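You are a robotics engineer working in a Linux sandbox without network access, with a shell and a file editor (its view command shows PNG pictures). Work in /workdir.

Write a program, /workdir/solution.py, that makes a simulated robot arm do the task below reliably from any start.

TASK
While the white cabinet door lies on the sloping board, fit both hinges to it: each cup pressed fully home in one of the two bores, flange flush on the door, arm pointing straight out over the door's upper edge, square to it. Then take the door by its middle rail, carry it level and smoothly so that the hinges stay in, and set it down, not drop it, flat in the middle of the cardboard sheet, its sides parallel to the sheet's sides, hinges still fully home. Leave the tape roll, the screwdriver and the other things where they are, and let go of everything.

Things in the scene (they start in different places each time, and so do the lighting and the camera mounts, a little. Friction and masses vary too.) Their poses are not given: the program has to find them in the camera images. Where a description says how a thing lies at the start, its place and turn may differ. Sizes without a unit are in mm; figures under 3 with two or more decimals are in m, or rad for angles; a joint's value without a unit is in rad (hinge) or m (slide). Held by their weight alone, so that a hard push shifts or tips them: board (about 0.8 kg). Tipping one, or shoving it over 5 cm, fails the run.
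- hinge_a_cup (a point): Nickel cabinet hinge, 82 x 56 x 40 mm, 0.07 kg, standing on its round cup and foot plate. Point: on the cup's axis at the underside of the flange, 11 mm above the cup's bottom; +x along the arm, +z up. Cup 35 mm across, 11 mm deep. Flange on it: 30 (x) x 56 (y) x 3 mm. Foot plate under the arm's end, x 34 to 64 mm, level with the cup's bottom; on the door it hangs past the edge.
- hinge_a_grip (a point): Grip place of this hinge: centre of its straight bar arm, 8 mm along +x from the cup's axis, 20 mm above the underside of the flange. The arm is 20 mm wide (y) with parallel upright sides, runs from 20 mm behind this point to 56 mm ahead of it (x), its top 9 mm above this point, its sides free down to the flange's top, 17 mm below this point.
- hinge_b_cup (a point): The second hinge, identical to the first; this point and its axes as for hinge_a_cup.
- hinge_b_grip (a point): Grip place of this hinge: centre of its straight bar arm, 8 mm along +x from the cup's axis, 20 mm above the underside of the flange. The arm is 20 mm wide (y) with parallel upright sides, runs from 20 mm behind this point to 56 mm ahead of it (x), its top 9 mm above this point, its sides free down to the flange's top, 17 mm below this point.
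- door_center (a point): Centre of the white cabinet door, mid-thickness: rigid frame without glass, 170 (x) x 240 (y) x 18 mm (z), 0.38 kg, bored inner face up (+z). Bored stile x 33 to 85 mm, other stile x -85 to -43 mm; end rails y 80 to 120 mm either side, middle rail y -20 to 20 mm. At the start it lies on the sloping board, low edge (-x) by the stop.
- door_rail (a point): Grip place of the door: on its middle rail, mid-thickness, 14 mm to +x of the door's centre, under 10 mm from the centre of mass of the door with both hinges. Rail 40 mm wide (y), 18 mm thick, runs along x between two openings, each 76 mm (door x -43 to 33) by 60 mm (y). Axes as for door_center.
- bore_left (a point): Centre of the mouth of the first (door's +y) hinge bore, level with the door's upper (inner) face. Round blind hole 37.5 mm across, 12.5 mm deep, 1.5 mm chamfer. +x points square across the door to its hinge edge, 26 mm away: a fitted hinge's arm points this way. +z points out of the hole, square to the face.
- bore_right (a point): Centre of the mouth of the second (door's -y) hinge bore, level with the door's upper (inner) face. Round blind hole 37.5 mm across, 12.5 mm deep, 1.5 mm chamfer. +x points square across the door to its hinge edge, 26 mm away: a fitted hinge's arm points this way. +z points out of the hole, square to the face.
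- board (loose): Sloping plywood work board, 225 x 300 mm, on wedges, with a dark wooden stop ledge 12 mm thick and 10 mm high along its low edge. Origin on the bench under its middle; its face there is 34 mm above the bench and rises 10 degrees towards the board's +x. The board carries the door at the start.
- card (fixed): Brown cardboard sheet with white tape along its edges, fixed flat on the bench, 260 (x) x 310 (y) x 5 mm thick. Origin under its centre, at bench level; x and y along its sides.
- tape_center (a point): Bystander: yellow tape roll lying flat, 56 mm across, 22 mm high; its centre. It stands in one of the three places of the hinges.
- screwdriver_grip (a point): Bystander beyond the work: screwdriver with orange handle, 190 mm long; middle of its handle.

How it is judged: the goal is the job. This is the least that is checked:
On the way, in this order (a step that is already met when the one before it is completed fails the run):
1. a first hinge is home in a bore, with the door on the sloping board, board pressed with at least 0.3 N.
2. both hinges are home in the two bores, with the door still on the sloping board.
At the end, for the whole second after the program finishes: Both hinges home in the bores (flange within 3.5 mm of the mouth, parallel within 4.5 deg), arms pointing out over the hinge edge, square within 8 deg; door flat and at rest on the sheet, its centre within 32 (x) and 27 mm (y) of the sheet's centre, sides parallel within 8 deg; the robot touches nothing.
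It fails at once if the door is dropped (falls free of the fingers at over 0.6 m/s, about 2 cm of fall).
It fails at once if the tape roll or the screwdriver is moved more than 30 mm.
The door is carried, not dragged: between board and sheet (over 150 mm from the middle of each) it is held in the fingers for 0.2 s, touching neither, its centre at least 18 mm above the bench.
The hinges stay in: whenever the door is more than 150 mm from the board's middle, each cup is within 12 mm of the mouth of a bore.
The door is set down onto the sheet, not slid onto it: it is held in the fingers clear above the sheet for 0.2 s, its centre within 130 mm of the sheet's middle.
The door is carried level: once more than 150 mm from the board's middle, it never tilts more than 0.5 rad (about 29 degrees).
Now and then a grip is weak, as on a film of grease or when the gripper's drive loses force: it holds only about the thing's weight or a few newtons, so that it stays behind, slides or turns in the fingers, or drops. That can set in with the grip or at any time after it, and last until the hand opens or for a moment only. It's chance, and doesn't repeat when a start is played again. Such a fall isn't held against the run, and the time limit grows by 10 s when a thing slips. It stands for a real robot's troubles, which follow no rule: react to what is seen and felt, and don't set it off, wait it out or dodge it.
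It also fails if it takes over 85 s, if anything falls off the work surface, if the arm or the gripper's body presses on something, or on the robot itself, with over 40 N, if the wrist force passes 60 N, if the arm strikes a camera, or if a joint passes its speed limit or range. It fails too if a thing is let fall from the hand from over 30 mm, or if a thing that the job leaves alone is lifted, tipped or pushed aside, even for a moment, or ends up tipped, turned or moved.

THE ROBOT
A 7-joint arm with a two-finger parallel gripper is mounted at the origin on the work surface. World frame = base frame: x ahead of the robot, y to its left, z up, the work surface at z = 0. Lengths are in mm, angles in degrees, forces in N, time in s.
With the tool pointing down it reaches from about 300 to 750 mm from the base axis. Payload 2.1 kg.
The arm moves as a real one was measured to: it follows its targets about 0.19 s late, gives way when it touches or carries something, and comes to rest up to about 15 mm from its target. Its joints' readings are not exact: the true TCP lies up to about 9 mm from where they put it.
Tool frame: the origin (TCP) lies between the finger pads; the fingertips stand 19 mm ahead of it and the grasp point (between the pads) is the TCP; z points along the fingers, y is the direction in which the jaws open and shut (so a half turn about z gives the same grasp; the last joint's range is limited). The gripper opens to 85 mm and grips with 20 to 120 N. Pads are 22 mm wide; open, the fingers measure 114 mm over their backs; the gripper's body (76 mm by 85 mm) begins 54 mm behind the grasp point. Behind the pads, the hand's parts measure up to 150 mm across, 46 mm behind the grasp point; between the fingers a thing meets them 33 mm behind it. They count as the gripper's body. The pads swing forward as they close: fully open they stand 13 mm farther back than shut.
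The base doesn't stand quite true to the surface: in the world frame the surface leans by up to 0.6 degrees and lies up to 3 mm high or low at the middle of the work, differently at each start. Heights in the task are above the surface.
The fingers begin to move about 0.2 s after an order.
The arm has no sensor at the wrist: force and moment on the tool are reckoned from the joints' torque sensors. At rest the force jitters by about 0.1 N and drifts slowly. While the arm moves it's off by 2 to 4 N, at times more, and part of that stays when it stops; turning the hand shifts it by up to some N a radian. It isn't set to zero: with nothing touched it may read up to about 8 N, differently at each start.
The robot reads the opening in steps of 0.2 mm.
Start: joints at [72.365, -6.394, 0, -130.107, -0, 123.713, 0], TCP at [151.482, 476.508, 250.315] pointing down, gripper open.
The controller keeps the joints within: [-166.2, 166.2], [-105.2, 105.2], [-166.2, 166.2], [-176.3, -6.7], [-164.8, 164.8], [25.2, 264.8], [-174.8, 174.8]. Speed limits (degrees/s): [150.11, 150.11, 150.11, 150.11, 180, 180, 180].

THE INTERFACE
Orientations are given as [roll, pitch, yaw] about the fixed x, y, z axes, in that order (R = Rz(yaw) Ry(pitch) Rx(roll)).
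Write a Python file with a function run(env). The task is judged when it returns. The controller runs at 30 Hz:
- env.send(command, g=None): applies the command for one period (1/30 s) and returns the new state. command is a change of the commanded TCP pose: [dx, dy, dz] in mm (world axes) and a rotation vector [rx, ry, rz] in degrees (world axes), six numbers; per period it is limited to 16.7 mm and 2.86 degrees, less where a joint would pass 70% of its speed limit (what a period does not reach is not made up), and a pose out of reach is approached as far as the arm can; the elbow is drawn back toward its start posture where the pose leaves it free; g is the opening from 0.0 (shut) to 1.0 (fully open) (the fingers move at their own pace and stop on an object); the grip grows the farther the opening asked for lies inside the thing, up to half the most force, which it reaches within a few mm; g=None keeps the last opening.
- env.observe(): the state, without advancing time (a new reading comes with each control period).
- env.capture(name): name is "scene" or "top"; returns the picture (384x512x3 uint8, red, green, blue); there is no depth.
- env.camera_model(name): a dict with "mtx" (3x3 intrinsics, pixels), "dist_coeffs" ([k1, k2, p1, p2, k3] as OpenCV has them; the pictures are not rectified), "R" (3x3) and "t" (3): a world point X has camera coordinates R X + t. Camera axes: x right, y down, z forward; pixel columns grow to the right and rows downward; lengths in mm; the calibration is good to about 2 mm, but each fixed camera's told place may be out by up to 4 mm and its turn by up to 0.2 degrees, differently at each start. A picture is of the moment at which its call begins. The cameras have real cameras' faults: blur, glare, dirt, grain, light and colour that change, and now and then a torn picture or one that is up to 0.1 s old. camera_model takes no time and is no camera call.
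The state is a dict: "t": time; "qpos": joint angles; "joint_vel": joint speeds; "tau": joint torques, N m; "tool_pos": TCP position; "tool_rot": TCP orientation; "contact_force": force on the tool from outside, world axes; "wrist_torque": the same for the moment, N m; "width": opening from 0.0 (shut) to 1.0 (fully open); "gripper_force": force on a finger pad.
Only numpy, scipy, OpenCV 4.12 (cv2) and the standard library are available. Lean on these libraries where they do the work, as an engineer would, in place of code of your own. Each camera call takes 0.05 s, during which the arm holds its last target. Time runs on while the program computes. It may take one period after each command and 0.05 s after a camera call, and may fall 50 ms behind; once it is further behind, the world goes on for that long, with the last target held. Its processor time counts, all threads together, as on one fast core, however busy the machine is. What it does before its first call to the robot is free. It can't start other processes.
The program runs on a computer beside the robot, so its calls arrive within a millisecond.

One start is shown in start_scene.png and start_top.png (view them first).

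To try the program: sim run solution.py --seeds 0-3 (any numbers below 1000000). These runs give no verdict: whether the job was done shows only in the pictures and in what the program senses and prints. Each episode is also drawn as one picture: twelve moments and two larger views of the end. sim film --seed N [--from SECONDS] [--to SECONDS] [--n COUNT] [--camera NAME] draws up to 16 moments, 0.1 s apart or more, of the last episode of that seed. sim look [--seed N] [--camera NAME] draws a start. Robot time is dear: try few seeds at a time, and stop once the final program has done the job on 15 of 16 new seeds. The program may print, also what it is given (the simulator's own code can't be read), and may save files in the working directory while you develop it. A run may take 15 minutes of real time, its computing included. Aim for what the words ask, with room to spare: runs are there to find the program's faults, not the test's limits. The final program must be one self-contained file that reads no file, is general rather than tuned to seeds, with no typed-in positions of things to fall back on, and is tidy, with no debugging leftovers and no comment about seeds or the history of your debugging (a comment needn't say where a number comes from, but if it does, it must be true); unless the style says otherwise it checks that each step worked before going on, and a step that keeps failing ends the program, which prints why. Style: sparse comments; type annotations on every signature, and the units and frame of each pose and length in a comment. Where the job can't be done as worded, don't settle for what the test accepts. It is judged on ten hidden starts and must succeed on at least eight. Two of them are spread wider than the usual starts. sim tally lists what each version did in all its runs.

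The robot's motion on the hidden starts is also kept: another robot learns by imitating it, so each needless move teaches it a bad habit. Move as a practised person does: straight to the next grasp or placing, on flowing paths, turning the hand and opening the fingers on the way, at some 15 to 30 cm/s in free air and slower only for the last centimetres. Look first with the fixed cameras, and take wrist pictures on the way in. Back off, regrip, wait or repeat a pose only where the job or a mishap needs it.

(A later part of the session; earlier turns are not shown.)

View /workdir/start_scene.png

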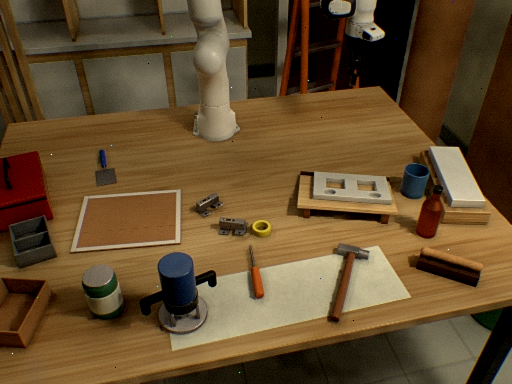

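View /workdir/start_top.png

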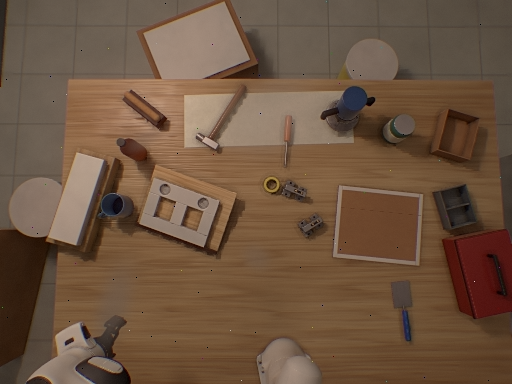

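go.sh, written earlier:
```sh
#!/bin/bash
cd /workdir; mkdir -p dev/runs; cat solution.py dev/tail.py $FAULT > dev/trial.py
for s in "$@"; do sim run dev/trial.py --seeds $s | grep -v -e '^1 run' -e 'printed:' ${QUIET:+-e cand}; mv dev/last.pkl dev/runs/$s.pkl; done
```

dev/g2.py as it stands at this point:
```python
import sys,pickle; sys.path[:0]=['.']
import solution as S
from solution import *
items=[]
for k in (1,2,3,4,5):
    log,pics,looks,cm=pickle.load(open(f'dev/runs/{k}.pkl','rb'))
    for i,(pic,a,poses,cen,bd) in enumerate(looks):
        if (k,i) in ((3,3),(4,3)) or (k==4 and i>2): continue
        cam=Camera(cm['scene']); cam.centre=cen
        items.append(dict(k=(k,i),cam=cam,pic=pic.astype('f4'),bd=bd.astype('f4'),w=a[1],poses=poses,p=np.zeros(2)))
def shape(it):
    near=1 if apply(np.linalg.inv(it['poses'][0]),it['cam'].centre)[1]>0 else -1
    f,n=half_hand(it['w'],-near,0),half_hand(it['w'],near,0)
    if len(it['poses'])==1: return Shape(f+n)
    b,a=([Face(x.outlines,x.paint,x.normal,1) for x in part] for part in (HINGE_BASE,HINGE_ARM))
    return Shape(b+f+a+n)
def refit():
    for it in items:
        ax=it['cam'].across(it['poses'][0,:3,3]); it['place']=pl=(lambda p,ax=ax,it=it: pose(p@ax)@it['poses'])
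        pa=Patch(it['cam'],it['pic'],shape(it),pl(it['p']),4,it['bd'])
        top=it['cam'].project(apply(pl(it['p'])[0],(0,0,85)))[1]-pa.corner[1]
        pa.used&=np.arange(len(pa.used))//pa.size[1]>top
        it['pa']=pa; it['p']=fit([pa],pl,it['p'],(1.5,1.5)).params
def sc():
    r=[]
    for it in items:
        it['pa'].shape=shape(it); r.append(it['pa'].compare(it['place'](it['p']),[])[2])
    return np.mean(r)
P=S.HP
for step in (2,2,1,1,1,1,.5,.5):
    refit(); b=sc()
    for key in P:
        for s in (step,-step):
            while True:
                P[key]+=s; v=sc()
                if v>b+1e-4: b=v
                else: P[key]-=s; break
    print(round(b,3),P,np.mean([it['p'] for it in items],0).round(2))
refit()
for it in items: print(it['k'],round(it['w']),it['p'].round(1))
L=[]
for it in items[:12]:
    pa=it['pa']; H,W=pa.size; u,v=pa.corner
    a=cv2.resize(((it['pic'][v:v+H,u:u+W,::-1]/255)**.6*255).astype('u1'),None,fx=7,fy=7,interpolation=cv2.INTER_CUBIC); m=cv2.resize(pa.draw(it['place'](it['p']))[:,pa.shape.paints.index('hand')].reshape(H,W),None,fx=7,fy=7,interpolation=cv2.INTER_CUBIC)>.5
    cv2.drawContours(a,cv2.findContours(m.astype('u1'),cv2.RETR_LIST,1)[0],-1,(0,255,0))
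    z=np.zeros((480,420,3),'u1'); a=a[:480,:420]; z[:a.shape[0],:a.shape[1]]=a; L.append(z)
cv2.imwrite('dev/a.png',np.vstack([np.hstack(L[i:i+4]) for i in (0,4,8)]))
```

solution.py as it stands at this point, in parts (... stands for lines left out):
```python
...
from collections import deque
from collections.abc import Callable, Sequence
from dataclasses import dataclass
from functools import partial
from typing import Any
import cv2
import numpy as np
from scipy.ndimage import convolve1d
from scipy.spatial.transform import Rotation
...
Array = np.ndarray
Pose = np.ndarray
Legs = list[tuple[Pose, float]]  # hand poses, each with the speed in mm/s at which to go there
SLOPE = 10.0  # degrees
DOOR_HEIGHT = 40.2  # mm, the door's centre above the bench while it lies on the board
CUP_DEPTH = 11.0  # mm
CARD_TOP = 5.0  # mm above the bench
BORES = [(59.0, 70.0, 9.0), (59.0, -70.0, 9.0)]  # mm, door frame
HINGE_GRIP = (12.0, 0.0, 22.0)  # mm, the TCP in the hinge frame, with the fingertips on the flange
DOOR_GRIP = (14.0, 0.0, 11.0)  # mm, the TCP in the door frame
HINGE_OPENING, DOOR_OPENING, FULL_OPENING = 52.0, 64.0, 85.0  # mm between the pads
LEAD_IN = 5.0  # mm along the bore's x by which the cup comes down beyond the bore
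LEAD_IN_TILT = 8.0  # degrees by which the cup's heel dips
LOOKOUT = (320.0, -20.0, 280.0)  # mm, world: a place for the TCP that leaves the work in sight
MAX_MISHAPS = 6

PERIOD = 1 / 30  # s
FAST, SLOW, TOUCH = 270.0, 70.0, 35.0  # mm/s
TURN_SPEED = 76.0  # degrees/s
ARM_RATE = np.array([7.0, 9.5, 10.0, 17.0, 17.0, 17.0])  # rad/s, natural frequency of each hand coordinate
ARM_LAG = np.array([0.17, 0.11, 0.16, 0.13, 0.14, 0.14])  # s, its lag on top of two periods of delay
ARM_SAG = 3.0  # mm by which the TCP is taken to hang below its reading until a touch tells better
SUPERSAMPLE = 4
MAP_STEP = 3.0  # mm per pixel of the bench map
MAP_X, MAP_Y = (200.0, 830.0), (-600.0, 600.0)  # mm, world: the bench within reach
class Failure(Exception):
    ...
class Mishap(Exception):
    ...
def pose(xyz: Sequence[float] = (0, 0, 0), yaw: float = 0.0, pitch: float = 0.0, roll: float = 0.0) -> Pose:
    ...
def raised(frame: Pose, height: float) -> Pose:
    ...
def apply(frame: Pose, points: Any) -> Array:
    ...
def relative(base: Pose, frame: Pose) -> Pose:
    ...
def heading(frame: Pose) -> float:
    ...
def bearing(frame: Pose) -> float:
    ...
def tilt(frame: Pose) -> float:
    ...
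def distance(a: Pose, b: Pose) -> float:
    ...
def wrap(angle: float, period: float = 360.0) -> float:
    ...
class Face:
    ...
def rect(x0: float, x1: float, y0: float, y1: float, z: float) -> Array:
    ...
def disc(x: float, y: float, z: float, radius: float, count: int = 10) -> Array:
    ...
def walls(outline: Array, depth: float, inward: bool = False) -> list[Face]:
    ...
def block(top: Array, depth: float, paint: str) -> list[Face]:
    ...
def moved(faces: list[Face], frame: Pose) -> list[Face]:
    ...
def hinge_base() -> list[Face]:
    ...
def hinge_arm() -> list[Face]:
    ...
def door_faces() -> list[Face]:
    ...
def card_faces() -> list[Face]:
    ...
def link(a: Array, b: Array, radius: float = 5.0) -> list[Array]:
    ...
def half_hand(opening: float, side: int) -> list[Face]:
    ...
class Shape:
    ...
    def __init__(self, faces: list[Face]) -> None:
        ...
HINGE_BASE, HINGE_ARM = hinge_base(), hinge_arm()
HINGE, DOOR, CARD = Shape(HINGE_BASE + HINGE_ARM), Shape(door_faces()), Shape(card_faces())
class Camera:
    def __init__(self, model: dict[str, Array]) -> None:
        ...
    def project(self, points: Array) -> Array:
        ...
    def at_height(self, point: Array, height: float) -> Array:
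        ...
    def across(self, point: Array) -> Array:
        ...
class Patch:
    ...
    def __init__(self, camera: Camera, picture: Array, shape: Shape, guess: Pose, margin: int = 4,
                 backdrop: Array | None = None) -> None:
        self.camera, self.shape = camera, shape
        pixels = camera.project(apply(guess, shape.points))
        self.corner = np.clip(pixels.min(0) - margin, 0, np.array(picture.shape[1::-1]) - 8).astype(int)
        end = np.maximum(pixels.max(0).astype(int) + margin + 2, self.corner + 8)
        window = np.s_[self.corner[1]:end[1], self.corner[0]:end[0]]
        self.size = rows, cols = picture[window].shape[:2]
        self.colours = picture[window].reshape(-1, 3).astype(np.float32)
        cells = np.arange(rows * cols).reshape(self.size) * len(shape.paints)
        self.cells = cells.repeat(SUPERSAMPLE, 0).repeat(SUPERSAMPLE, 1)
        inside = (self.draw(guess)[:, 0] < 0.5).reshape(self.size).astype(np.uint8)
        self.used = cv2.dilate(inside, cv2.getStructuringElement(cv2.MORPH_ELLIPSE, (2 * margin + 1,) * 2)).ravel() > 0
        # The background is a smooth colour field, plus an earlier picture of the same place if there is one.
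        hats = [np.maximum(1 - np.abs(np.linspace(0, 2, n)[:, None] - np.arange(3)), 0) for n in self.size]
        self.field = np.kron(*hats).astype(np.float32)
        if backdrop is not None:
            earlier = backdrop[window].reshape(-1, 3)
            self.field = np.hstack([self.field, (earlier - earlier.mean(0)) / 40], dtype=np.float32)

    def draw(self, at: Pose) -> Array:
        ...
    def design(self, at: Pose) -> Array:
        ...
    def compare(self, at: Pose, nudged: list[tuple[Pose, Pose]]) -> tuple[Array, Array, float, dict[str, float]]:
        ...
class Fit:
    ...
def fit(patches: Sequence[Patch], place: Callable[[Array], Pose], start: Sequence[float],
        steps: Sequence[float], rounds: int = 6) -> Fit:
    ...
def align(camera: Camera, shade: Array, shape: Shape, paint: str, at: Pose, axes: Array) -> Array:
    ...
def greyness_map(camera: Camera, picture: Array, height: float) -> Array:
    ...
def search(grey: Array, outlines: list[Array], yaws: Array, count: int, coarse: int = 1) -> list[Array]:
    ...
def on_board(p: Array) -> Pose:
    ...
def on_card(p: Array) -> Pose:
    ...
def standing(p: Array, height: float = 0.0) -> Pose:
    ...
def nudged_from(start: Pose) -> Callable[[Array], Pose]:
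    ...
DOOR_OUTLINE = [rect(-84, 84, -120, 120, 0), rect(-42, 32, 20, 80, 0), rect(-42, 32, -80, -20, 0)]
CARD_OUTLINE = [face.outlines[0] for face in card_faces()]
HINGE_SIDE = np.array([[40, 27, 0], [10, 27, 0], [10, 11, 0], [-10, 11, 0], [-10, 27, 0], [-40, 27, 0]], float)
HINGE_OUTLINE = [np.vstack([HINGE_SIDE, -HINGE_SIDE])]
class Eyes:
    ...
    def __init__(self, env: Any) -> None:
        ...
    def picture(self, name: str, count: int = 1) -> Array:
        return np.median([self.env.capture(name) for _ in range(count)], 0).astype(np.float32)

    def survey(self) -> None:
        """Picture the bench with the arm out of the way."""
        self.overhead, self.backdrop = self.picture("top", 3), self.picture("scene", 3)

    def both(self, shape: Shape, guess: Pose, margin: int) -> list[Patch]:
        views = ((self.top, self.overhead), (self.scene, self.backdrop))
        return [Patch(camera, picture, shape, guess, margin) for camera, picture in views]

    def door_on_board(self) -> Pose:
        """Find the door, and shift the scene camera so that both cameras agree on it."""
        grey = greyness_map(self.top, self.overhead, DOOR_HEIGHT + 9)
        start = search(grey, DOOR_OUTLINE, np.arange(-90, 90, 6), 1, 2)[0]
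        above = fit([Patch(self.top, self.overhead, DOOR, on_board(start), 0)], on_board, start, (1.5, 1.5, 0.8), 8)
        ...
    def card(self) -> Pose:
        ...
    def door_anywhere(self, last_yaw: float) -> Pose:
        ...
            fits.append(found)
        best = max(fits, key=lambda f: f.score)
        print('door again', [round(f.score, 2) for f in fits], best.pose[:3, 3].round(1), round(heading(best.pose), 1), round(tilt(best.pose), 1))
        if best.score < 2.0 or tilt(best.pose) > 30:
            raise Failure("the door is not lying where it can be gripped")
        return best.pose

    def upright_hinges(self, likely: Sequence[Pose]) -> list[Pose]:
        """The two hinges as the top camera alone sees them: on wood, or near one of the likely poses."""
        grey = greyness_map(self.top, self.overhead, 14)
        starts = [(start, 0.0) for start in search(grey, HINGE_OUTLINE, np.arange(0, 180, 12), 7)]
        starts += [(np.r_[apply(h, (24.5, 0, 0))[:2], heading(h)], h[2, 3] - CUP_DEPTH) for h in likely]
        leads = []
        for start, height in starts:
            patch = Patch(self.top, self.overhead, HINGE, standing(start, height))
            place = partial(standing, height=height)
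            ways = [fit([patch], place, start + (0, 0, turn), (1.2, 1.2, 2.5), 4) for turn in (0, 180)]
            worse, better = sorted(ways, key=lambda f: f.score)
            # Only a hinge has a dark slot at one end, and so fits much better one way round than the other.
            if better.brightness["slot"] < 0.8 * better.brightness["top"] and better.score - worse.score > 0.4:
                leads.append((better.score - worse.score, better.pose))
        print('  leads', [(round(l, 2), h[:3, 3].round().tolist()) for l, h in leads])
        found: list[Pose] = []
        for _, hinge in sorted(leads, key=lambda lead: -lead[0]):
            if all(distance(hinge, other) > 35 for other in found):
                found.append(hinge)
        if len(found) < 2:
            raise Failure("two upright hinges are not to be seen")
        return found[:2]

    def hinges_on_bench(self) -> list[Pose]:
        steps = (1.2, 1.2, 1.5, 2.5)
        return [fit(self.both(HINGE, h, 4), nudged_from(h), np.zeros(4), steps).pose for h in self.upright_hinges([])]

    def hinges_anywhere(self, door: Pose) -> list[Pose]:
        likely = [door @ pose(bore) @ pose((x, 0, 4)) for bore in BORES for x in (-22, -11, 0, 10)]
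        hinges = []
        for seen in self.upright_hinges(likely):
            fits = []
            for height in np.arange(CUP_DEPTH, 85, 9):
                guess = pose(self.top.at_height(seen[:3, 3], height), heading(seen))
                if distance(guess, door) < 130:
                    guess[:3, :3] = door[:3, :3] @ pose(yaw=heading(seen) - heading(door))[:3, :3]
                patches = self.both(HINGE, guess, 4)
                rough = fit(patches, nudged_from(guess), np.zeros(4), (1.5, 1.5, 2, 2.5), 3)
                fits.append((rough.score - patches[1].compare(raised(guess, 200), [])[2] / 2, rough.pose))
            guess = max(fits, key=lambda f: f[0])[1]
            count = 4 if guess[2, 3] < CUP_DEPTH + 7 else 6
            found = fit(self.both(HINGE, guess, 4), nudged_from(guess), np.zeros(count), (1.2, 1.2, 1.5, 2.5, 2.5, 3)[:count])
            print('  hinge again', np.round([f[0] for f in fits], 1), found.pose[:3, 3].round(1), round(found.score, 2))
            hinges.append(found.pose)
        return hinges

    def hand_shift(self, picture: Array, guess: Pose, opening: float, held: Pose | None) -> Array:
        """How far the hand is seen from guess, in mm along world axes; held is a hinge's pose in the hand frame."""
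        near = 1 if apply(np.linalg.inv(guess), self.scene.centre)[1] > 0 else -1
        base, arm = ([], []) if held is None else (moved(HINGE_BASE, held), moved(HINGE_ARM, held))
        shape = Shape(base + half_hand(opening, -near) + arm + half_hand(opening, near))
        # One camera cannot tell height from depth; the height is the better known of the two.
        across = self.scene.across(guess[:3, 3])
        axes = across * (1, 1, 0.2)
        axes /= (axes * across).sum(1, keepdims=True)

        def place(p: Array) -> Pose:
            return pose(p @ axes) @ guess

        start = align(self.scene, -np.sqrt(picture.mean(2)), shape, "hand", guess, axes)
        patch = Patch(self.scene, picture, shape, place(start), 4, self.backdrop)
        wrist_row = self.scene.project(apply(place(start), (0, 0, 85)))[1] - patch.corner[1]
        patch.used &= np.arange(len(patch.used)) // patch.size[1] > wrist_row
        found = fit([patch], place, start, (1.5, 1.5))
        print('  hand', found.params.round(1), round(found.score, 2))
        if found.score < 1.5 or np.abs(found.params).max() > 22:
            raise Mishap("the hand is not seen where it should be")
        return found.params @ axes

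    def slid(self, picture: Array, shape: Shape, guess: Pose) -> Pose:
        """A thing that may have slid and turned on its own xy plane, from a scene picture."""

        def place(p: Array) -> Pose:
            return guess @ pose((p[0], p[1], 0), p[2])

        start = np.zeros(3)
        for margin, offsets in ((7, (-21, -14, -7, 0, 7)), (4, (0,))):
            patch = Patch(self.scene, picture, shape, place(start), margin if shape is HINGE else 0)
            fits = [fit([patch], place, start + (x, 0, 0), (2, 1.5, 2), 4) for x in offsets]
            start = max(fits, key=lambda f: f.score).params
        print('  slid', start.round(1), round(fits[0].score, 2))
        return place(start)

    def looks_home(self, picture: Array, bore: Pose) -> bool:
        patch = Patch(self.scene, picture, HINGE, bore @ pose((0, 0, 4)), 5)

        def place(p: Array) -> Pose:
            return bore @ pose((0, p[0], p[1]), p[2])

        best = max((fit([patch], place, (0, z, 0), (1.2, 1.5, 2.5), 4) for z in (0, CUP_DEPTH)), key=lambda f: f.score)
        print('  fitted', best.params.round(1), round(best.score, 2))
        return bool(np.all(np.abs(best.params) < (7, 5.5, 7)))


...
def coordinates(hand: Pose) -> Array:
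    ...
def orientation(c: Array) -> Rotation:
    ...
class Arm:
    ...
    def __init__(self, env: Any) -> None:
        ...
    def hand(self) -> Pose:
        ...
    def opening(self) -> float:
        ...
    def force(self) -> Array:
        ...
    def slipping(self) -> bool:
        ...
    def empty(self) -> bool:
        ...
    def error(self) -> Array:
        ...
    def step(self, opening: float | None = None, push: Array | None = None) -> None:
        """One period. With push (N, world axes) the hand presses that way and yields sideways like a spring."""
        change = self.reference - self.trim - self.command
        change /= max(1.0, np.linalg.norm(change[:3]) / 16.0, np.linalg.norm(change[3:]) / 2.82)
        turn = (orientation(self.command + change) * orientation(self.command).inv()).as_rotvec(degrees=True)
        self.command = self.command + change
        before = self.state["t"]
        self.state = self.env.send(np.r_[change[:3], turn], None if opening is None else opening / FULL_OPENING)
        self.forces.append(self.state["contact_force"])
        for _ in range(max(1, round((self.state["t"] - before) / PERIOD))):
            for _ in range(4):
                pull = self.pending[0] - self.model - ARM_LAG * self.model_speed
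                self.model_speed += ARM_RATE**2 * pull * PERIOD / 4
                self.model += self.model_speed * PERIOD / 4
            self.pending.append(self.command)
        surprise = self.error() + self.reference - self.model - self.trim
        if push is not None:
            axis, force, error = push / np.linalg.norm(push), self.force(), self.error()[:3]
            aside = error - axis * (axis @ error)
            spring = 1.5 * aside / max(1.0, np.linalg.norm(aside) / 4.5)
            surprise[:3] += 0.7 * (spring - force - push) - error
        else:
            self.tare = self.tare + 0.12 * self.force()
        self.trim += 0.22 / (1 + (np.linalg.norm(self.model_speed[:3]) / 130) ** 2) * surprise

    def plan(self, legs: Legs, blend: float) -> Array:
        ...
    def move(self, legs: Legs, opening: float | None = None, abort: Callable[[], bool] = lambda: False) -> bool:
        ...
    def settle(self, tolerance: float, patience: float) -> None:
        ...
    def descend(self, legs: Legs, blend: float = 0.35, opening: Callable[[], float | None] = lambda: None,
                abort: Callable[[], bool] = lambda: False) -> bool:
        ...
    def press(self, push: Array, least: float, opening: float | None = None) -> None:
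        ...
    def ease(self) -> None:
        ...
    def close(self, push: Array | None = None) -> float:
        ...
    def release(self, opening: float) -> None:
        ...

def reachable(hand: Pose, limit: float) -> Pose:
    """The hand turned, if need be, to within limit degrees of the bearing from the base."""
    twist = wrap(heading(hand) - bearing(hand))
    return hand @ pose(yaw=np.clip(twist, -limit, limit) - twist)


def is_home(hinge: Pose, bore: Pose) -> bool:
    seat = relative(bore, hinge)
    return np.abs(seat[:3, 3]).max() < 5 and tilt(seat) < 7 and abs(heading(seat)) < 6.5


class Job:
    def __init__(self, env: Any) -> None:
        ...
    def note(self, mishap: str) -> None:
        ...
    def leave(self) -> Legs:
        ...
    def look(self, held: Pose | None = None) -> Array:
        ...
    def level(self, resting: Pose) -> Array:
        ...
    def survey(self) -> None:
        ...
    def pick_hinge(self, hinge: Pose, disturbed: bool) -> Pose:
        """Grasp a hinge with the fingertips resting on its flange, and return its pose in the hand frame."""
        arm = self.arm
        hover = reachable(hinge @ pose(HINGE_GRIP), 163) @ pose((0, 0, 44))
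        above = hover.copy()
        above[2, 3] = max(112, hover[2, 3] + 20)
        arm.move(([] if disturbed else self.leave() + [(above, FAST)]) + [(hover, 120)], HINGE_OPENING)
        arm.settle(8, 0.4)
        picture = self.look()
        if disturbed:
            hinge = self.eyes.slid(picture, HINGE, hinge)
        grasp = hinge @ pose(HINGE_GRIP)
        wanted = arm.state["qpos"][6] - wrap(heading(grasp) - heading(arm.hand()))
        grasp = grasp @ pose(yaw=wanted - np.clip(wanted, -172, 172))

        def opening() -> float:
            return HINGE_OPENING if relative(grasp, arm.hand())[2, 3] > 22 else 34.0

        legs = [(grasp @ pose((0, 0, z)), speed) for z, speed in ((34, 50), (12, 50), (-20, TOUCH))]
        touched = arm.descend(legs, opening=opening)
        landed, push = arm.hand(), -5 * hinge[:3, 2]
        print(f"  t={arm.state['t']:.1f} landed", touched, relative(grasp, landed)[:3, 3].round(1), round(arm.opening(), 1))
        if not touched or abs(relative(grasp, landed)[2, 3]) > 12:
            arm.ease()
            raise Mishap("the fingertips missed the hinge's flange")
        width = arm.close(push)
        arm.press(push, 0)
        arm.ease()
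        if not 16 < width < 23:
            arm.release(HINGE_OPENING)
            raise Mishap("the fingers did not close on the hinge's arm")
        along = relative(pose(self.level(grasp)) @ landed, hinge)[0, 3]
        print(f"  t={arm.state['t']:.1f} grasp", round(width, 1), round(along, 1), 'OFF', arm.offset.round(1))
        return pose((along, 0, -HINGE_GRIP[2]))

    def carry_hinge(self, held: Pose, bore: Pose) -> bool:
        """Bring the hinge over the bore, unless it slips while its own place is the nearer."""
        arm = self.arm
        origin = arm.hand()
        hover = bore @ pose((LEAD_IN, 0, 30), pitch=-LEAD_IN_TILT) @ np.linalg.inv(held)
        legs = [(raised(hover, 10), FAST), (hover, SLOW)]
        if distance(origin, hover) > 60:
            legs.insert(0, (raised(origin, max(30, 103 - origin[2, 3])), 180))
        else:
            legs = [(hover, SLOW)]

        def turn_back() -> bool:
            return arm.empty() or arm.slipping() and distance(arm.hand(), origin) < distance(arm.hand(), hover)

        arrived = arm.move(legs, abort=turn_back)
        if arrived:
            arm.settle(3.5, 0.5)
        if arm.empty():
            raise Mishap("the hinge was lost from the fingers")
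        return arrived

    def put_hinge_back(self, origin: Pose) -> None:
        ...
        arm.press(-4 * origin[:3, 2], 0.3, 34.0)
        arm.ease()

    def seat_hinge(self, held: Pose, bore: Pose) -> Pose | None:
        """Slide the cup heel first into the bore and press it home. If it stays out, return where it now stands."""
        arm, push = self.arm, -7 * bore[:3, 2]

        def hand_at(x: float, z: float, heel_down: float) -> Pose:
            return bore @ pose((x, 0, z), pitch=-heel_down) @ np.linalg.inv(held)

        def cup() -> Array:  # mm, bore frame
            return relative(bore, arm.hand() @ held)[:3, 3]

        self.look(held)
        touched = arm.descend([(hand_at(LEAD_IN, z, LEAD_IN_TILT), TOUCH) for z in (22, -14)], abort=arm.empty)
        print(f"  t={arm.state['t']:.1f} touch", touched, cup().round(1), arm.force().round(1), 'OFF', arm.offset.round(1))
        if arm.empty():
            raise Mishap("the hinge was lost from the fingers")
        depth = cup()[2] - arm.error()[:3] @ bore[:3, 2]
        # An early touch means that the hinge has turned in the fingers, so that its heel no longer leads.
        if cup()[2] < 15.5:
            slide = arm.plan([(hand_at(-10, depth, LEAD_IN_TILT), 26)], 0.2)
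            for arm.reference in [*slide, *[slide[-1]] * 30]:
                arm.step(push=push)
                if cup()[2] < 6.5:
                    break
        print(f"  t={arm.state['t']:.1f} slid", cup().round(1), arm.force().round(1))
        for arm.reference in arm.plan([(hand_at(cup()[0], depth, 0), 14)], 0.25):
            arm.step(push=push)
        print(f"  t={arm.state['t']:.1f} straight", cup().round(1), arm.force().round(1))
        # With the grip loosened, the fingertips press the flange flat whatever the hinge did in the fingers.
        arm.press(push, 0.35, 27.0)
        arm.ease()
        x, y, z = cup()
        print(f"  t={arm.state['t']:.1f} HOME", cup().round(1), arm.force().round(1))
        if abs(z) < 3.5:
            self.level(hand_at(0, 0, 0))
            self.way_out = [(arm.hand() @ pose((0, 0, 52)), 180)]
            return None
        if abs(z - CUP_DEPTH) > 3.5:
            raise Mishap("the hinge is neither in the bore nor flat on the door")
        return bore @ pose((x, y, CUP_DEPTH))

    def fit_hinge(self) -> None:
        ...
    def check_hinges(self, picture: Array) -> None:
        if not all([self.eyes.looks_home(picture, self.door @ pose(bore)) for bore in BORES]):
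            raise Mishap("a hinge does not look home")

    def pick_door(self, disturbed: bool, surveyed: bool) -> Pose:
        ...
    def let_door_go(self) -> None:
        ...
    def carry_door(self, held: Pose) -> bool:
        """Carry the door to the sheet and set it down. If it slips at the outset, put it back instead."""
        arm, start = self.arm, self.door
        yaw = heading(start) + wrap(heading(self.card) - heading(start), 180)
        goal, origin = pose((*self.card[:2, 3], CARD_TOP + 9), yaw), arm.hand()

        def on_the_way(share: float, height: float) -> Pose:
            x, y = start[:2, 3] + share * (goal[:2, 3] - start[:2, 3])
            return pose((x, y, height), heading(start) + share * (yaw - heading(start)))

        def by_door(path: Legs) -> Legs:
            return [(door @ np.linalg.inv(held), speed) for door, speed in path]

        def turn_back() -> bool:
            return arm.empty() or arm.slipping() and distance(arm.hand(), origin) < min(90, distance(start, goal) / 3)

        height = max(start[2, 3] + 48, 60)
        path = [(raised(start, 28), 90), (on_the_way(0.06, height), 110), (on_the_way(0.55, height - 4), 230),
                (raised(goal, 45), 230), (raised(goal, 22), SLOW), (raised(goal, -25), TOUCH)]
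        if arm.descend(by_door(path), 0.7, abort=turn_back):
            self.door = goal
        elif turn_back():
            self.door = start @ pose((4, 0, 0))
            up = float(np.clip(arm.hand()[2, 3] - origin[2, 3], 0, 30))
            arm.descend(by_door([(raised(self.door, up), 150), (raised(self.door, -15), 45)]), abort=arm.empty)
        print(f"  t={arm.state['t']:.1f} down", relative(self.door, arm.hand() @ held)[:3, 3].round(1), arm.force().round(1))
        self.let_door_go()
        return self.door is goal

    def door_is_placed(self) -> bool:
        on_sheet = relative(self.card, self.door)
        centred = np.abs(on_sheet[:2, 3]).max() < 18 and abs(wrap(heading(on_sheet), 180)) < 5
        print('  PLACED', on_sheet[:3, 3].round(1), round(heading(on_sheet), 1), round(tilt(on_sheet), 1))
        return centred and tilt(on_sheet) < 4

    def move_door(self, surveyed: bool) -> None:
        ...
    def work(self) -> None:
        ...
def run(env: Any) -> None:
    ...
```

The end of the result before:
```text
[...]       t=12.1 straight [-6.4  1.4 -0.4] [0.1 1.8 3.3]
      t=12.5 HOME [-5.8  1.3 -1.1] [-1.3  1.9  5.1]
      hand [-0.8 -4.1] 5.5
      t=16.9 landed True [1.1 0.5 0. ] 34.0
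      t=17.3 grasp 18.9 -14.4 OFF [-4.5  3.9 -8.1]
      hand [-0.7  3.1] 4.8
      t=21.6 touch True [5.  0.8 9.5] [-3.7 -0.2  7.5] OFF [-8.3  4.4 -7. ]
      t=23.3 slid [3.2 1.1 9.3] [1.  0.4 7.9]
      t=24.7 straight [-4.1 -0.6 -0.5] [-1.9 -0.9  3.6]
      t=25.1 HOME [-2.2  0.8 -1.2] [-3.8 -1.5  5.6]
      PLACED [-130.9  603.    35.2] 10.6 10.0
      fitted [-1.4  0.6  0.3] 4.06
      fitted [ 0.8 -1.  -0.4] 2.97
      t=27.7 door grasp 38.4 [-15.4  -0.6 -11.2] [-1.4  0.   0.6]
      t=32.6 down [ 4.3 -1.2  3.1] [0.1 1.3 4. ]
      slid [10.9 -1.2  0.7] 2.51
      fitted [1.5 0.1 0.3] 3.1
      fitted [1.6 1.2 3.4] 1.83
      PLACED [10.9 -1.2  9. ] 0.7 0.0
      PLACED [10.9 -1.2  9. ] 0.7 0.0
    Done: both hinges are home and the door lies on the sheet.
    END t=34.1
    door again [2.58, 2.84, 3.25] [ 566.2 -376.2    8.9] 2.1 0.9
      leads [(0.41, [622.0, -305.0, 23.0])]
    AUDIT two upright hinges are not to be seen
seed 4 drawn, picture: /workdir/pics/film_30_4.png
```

```bash
cd /workdir; python dev/p3.py 4 20 28.5; cat > dev/end.py <<'E'
import sys,pickle; sys.path[:0]=['.']
from solution import *
L=[]
for k in sys.argv[1:]:
    log,pics,looks,cm=pickle.load(open(f'dev/runs/{k}.pkl','rb')); row=[]
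    for (n,st,p) in pics[-2:]:
        c=Camera(cm[n]); rel=[l for l in log if 'releas' in l[0]]; P=(rel[-1] if rel else log[-1])[3]['tool_pos']
        u,v=c.project(P+(20,0,-10)).astype(int); u=max(u-65,0); v=max(v-55,0)
        im=cv2.resize(p[v:v+110,u:u+130,::-1],(520,440),interpolation=cv2.INTER_CUBIC); cv2.putText(im,k,(5,25),0,.8,(0,255,0),2); row.append(im)
    L.append(np.hstack(row))
if len(L)%2: L.append(L[0]*0)
cv2.imwrite('dev/c.png',np.vstack([np.hstack(L[i:i+2]) for i in range(0,len(L),2)]))
E
python dev/end.py 4
```

View /workdir/dev/a.png

View /workdir/dev/c.png

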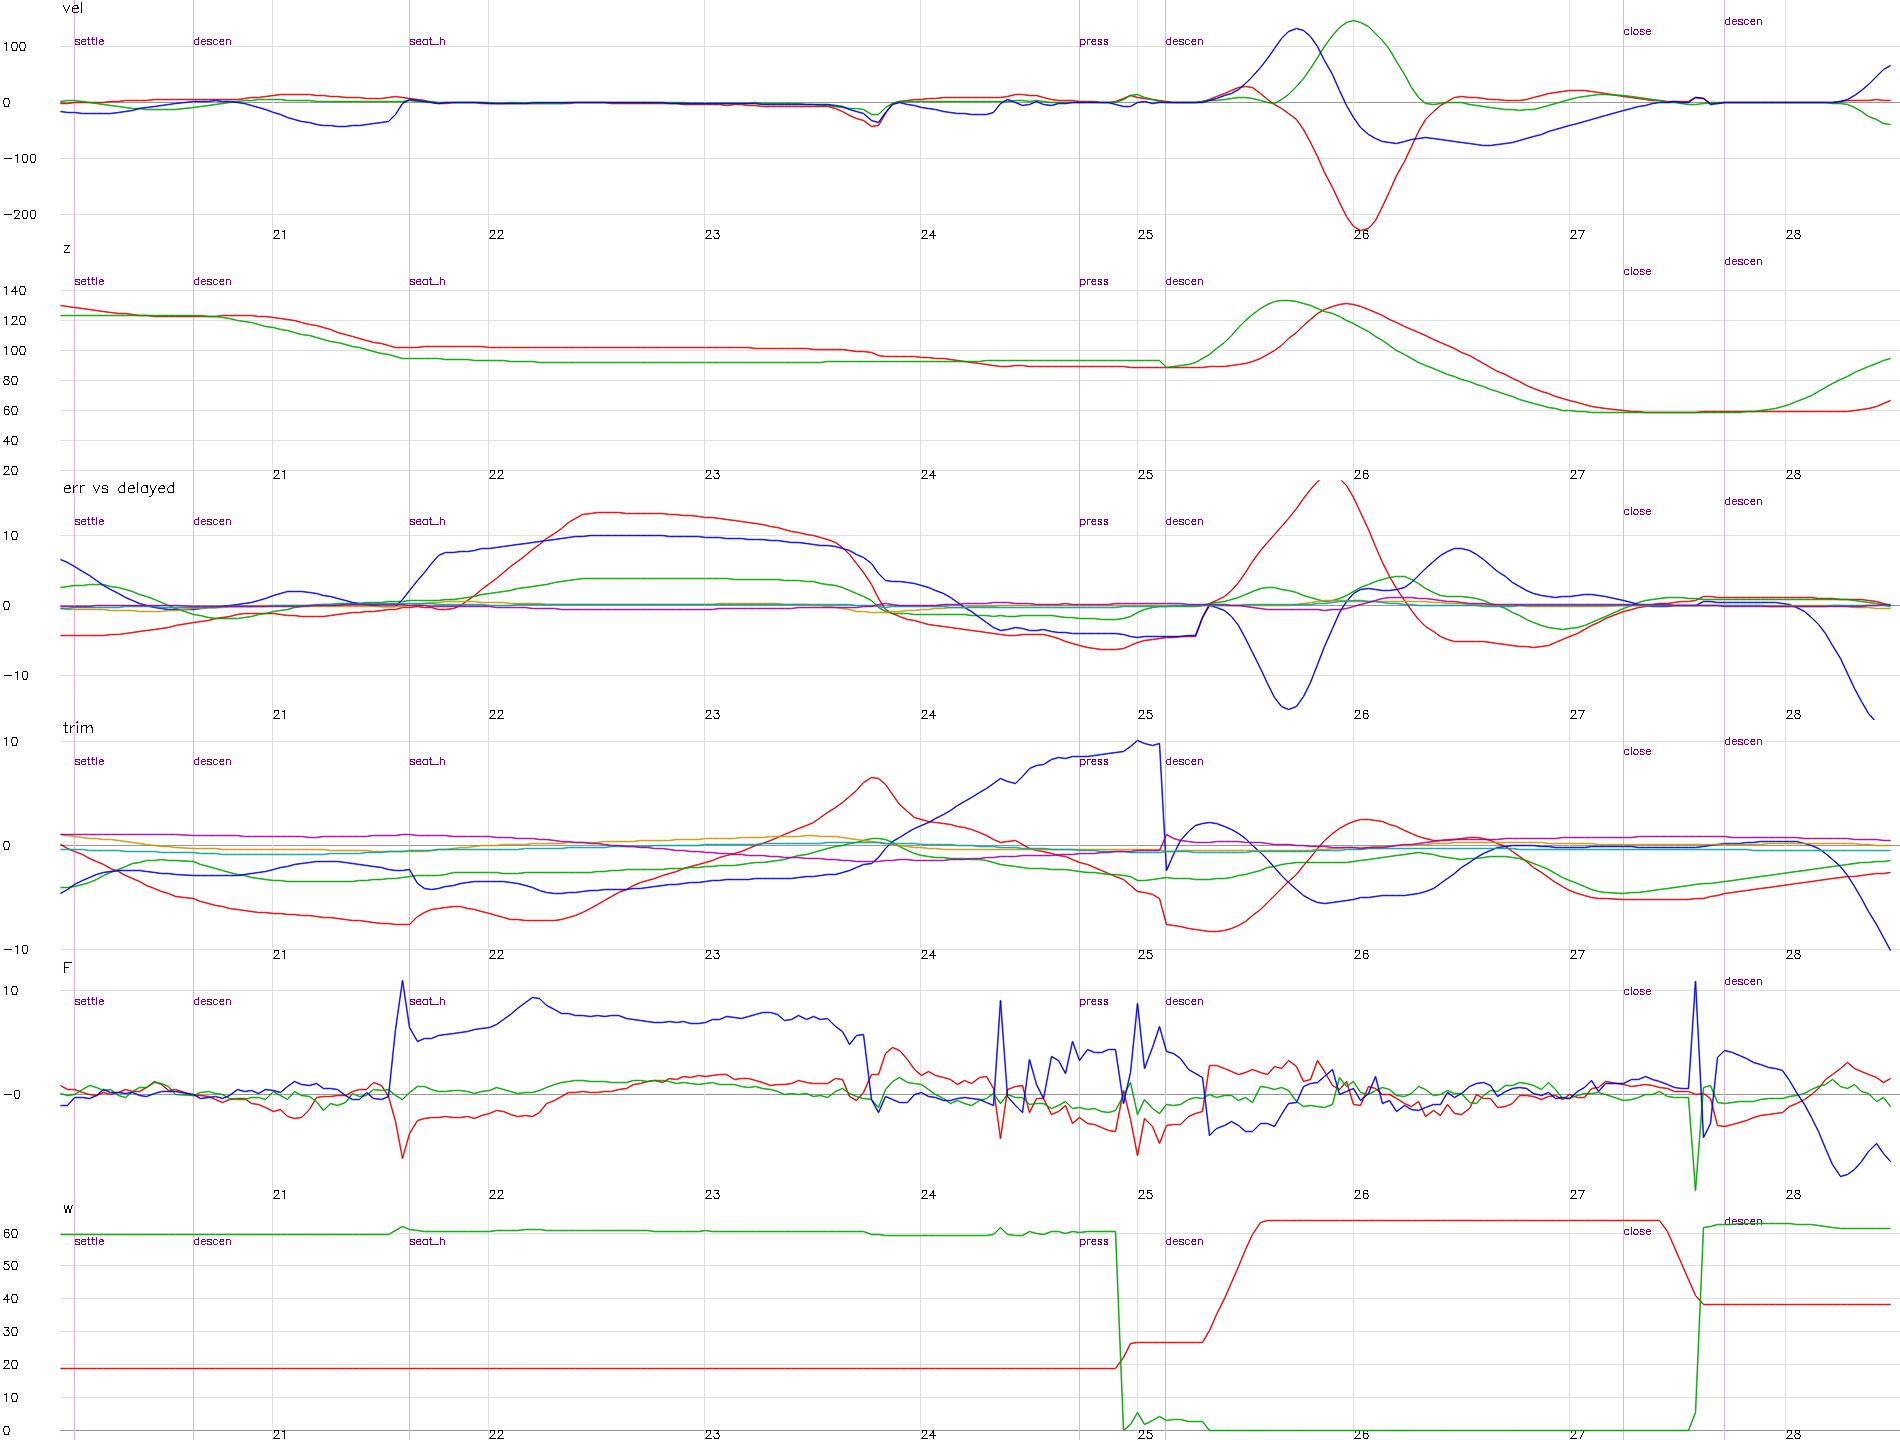

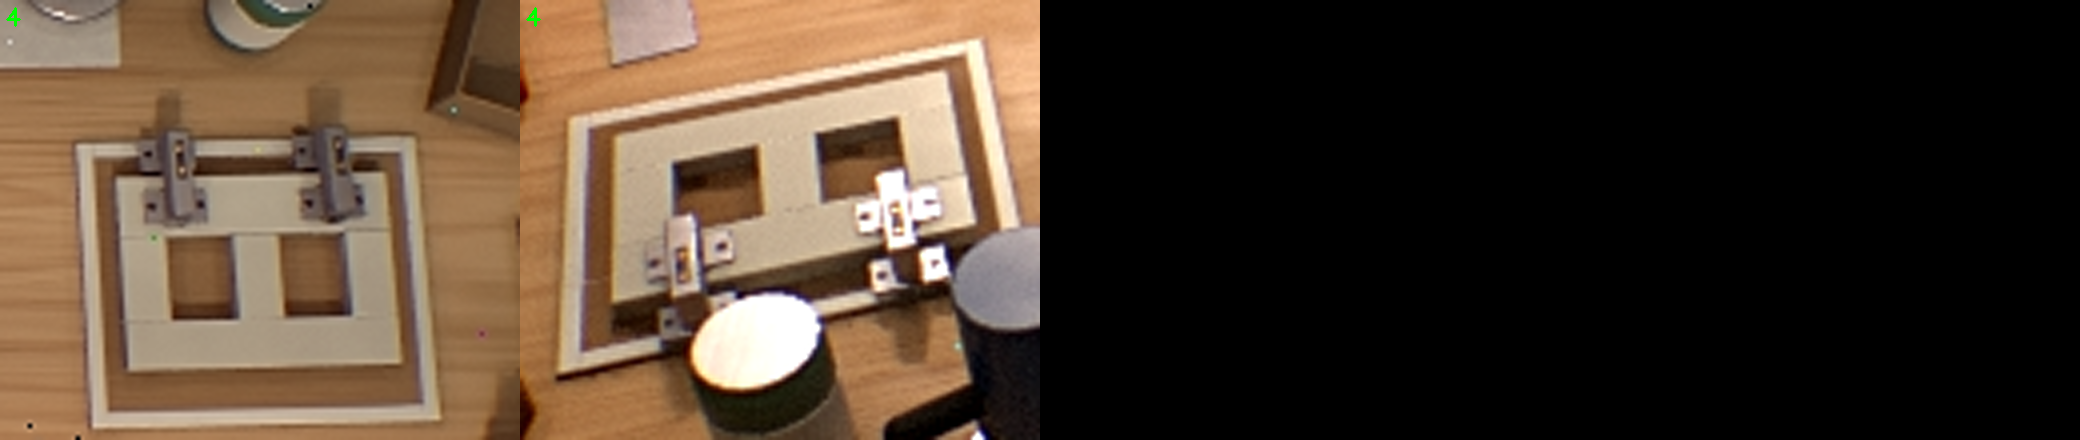

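```bash
cd /workdir; cat > dev/ed.py <<'E'
s=open('solution.py').read()
def between(a,b,new):
    global s
    i=s.index(a); j=s.index(b,i) if b else len(s); s=s[:i]+new+s[j:]
def rep(a,b):
    global s
    assert a in s,a
    s=s.replace(a,b)
rep("LEAD_IN = 5.0  # mm along the bore's x by which the cup comes down beyond the bore\n","LEAD_IN = [(14.0, 30.0), (3.5, 10.0), (-9.0, -14.0)]  # mm, x and z of the cup's slanting way down, bore frame\n")
rep("hover = bore @ pose((LEAD_IN, 0, 30), pitch=-LEAD_IN_TILT) @ np.linalg.inv(held)","hover = holding(held, bore, *LEAD_IN[0], LEAD_IN_TILT)")
between("        def hand_at(","        def cup()","        hand_at = partial(holding, held, bore)\n\n")
rep("arm, push = self.arm, -7 * bore[:3, 2]\n\n","arm, push = self.arm, -7 * bore[:3, 2]\n")
rep("[(hand_at(LEAD_IN, z, LEAD_IN_TILT), TOUCH) for z in (22, -14)]","[(hand_at(x, z, LEAD_IN_TILT), TOUCH) for x, z in LEAD_IN[1:]]")
rep("def is_home(",'''def holding(held: Pose, bore: Pose, x: float, z: float, heel_down: float) -> Pose:
    """The hand pose that puts the cup at x, z in mm in the bore frame; held is the hinge's pose in the hand frame."""
    return bore @ pose((x, 0, z), pitch=-heel_down) @ np.linalg.inv(held)


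def is_home(''')
rep("0.7 * (spring - force - push)","1.1 * (spring - force - push)")
rep("if cup()[2] < 6.5:","if cup()[2] < 6:")
rep("""        goal, origin = pose((*self.card[:2, 3], CARD_TOP + 9), yaw), arm.hand()
""","""        goal, origin = pose((*self.card[:2, 3], CARD_TOP + 9), yaw), arm.hand()
        # Most of the hand's offset comes from the arm, and so swings round with it.
        drift = apply(pose(yaw=bearing(goal) - bearing(start)), arm.offset) - arm.offset
""")
rep("""(raised(goal, 45), 230), (raised(goal, 22), SLOW), (raised(goal, -25), TOUCH)]
""","""*((raised(pose(-drift) @ goal, z), speed) for z, speed in ((45, 230), (22, SLOW), (-25, TOUCH)))]
""")
# door drawn as background
rep('''    def both(self, shape: Shape, guess: Pose, margin: int) -> list[Patch]:
        views = ((self.top, self.overhead), (self.scene, self.backdrop))
        return [Patch(camera, picture, shape, guess, margin) for camera, picture in views]
''','''    def both(self, shape: Shape, guess: Pose, margin: int, behind: Sequence[Array | None] = (None, None)) -> list[Patch]:
        views = zip((self.top, self.scene), (self.overhead, self.backdrop), behind)
        return [Patch(camera, picture, shape, guess, margin, backdrop) for camera, picture, backdrop in views]

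    def door_drawing(self, camera: Camera, door: Pose) -> Array:
        """A picture of the bare door, with its top, its sides and its bores in one channel each."""
        drawing = np.zeros_like(self.backdrop)
        patch = Patch(camera, drawing, DOOR, door, 0)
        channels = np.array([[paint.startswith(kind) for kind in ("top", "side", "bore")] for paint in DOOR.paints])
        drawing[patch.window] = 100 * (patch.draw(door) @ channels).reshape(*patch.size, 3)
        return drawing
''')
rep("        window = np.s_","        self.window = window = np.s_")
rep("plus an earlier picture of the same place if there is one","plus any mix of the backdrop's channels")
rep("def upright_hinges(self, likely: Sequence[Pose])","def upright_hinges(self, likely: Sequence[Pose] = (), behind: Array | None = None)")
rep("self.upright_hinges([])","self.upright_hinges()")
rep("HINGE, standing(start, height))","HINGE, standing(start, height), 4, behind)")
between("        hinges = []\n        for seen in","    def hand_shift(",'''        behind = [self.door_drawing(camera, door) for camera in (self.top, self.scene)]
        hinges = []
        for seen in self.upright_hinges(likely, behind[0]):
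            on_door = relative(door, seen)
            guesses = []
            if np.all(np.abs(on_door[:2, 3]) < (85, 120)):
                for lift in (0, CUP_DEPTH):
                    level = apply(door, (*on_door[:2, 3], 9 + lift))[2]
                    point = apply(np.linalg.inv(door), self.top.at_height(seen[:3, 3], level))
                    guesses.append(door @ pose(point, heading(on_door)))
            else:
                guesses = [pose(self.top.at_height(seen[:3, 3], z), heading(seen)) for z in np.arange(CUP_DEPTH, 70, 9)]
            patches = self.both(HINGE, guesses[0], 4, behind)
            patches[1] = Patch(self.scene, self.backdrop, HINGE, guesses[len(guesses) // 2], 2 * len(guesses) + 2, behind[1])
            fits = [fit(patches, nudged_from(g), np.zeros(4), (1.5, 1.5, 2, 2.5), 3) for g in guesses]
            guess = max(fits, key=lambda f: f.score).pose
            steps = (1.2, 1.2, 1.5, 2.5, 2.5, 3)[:4 if guess[2, 3] < CUP_DEPTH + 6 else 6]
            found = fit(self.both(HINGE, guess, 4, behind), nudged_from(guess), np.zeros(len(steps)), steps)
            print('  hinge again', np.round([f.score for f in fits], 2), found.pose[:3, 3].round(1), round(found.score, 2))
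            hinges.append(found.pose)
        return hinges

''')
rep("def slid(self, picture: Array, shape: Shape, guess: Pose)","def slid(self, picture: Array, shape: Shape, guess: Pose, behind: Array | None = None)")
rep("margin if shape is HINGE else 0)","margin if shape is HINGE else 0, behind)")
rep("self.eyes.slid(picture, HINGE, hinge)","self.eyes.slid(picture, HINGE, hinge, self.eyes.door_drawing(self.eyes.scene, self.door))")
rep("def looks_home(self, picture: Array, bore: Pose)","def looks_home(self, picture: Array, bore: Pose, behind: Array)")
rep("bore @ pose((0, 0, 4)), 5)","bore @ pose((0, 0, 4)), 5, behind)")
rep("        if not all([self.eyes.looks_home(picture, self.door @ pose(bore)) for","        behind = self.eyes.door_drawing(self.eyes.scene, self.door)\n        if not all([self.eyes.looks_home(picture, self.door @ pose(bore), behind) for")
rep("        print('  PLACED', on_sheet","        if distance(self.card, self.door) < 100: print('  PLACED', on_sheet")
open('solution.py','w').write(s)
E
python dev/ed.py; cat > dev/audit.py <<'E'
import sys,pickle,time; sys.path[:0]=['.']
from solution import *
for k in sys.argv[1:]:
    log,pics,looks,cm=pickle.load(open(f'dev/runs/{k}.pkl','rb'))
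    class Env:
        def __init__(s,P): s.P=P
        def camera_model(s,n): return cm[n]
        def capture(s,n): return s.P.pop(0)[2]
    env=Env(pics[:6]+pics[-8:-2]); e=Eyes(env); D=e.door_on_board(); C=e.card(); e.survey(); t=time.process_time()
    try:
        D=e.door_anywhere(heading(D))
        for h in e.hinges_anywhere(D):
            r=min((relative(D@pose(b),h) for b in BORES),key=lambda r:np.linalg.norm(r[:3,3])); print('SEAT',r[:3,3].round(1),round(tilt(r),1),round(heading(r),1))
        for b in BORES: e.looks_home(e.backdrop,D@pose(b),e.door_drawing(e.scene,D))
    except Failure as f: print(f)
    print(k,time.process_time()-t)
E
OPENBLAS_NUM_THREADS=1 python dev/audit.py 4; dev/go.sh 6 7 | grep -v -e leads -e drawn -e card
```

```text
door [408.3 221.7  12.3] [-9.7  2.9  0.4] 4.27 4.51
card [ 559.5 -376.5    1.9] 3.64
door again [2.58, 2.84, 3.25] [ 566.2 -376.2    8.9] 2.1 0.9
  leads [(0.42, [619.0, -304.0, 23.0]), (0.64, [622.0, -304.0, 23.0]), (0.63, [622.0, -304.0, 23.0])]
two upright hinges are not to be seen
4 2.5335468069999996
seed 6: ran (37.12 s, 2.78 s of it while the program computed)
  peaks (forces smoothed over 0.04 s; joint_speed as a share of its limit): {'wrist_N': 11.81, 'joint_speed': 0.7}
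    door [463.7 184.4 -17.2] [ 0.   1.1 -0. ] 3.7 4.26
    hinges [([531.0, -124.0, 10.9], 96), ([619.7, -162.3, 10.7], 85)]
      hand [ 4.1 -1. ] 4.68
      t=5.8 landed True [1.  3.1 1.3] 34.0
      t=6.3 grasp 18.9 -13.6 OFF [-1.5  4.2 -6. ]
      hand [-1.6  2.6] 4.91
      t=10.1 touch True [ 4.8 -0.2 10.8] [-1.7  2.4  4.1] OFF [-5.2  4.  -5.1]
      t=10.6 slid [-3.1  0.7  5.8] [ 2.6 -0.5  2.1]
      t=11.5 straight [-2.5  0.2  1. ] [ 0.9 -0.3  5.1]
      t=11.9 HOME [-3.   0.7  0.3] [-0.4 -0.7  7.2]
      hand [ 1.7 -2.6] 3.57
      t=16.0 landed True [ 0.4  0.5 -1.6] 34.0
      t=16.5 grasp 18.9 -12.5 OFF [-2.   5.6 -5.8]
      hand [-3.   1.7] 4.38
      t=20.4 touch True [2.1 0.4 9.5] [-4.2 -0.4  5.7] OFF [-4.8  3.3 -5.2]
      t=21.2 slid [-4.6 -0.8  5.8] [ 2.8 -1.8 -1.3]
      t=22.0 straight [-4.2 -0.6  0.3] [-0.4 -0.3  5.4]
      t=22.4 HOME [-4.8  1.2 -0.3] [-3.1 -0.2  7.5]
      fitted [-1.3  1.6 -3.9] 3.83
      fitted [-1.8  2.2 -1. ] 3.68
      t=25.0 door grasp 38.4 [-15.3  -0.8 -11.3] [-1.2 -0.1  0.5]
      t=29.5 down [-1.2 -3.1  2.7] [0.5 1.4 3.5]
      slid [4.1 0.4 0.6] 1.95
      fitted [-2.4 -1.3 -4.6] 3.39
      fitted [-3.  -0.6  0.9] 2.89
      PLACED [4.1 0.4 9. ] 0.6 0.0
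      PLACED [4.1 0.4 9. ] 0.6 0.0
    Done: both hinges are home and the door lies on the sheet.
    END t=31.0
    door again [2.24, 2.87, 2.82] [ 588.  -373.8   13.3] 8.3 1.2
      hinge again [3.48 3.11] [ 636.2 -298.6   22.3] 3.33
      hinge again [2.92 2.87] [ 657.  -437.8   23.1] 2.77
      SEAT [-0.3 -2.4 -1.7] tilt 1.1 yaw -3.0
      SEAT [ 0.1 -3.2  1.9] tilt 2.2 yaw 0.3
      PLACED [ 4.1 -0.3  8.3] 0.2 1.2
seed 7: ran (36.52 s, 2.12 s of it while the program computed)
  peaks (forces smoothed over 0.04 s; joint_speed as a share of its limit): {'wrist_N': 10.82, 'joint_speed': 0.67}
    door [447.4 207.4   3. ] [-5.6  4.5  0.5] 4.75 4.69
    hinges [([678.5, 27.9, 8.6], -89), ([456.6, -159.5, 7.7], 128)]
      hand [ 4.8 -0.4] 4.04
      t=6.0 landed True [-0.3 -1.   4.1] 34.0
      t=6.4 grasp 18.9 -10.2 OFF [-3.4  5.9 -8.2]
      hand [-2.   3.8] 4.26
      t=10.1 touch True [2.9 0.8 9.6] [-0.2  0.3  3.5] OFF [-8.5  6.1 -6.9]
      t=10.6 slid [-4.1  2.2  5.4] [ 0.7  2.1 -1.9]
      t=11.4 straight [-4.9  1.3 -1. ] [ 0.1 -1.3  4.7]
      t=11.8 HOME [-3.4 -1.  -1.5] [-0.1 -1.1  5.9]
      hand [-2.  -2.7] 3.51
      t=16.2 landed True [ 1.7  1.1 -2. ] 34.0
      t=16.6 grasp 18.9 -13.0 OFF [-1.9  2.7 -5. ]
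      hand [0.3 2.1] 4.78
      t=20.7 touch True [4.  0.  9.8] [-3.5 -1.1  6.1] OFF [-4.3  3.8 -4.3]
      t=21.4 slid [-6.5 -0.3  6. ] [ 2.7 -0.   0.6]
      t=22.1 straight [-5.  -0.5 -0.1] [ 0.6 -0.3  5.5]
      t=22.5 HOME [-5.3 -1.6 -0.5] [-0.4 -1.4  6.3]
      fitted [-0.6  0.6 -1.6] 4.08
      fitted [1.9 1.6 0.8] 3.76
      t=25.1 door grasp 38.4 [-15.4  -0.8 -11.1] [-1.3 -1.   0.1]
      t=29.6 down [-2.3 -2.4 -0. ] [-0.9  0.2  3.5]
      slid [ 7.1  1.2 -0.2] 2.49
      fitted [-3.1  1.  -0.9] 3.42
      fitted [-2.4  0.5  4.1] 3.27
      PLACED [7.1 1.2 9. ] -0.2 0.0
      PLACED [7.1 1.2 9. ] -0.2 0.0
    Done: both hinges are home and the door lies on the sheet.
    END t=31.2
    door again [2.8, 3.13, 3.12] [ 495.5 -375.4    9.6] -5.3 1.3
    AUDIT two upright hinges are not to be seen
```

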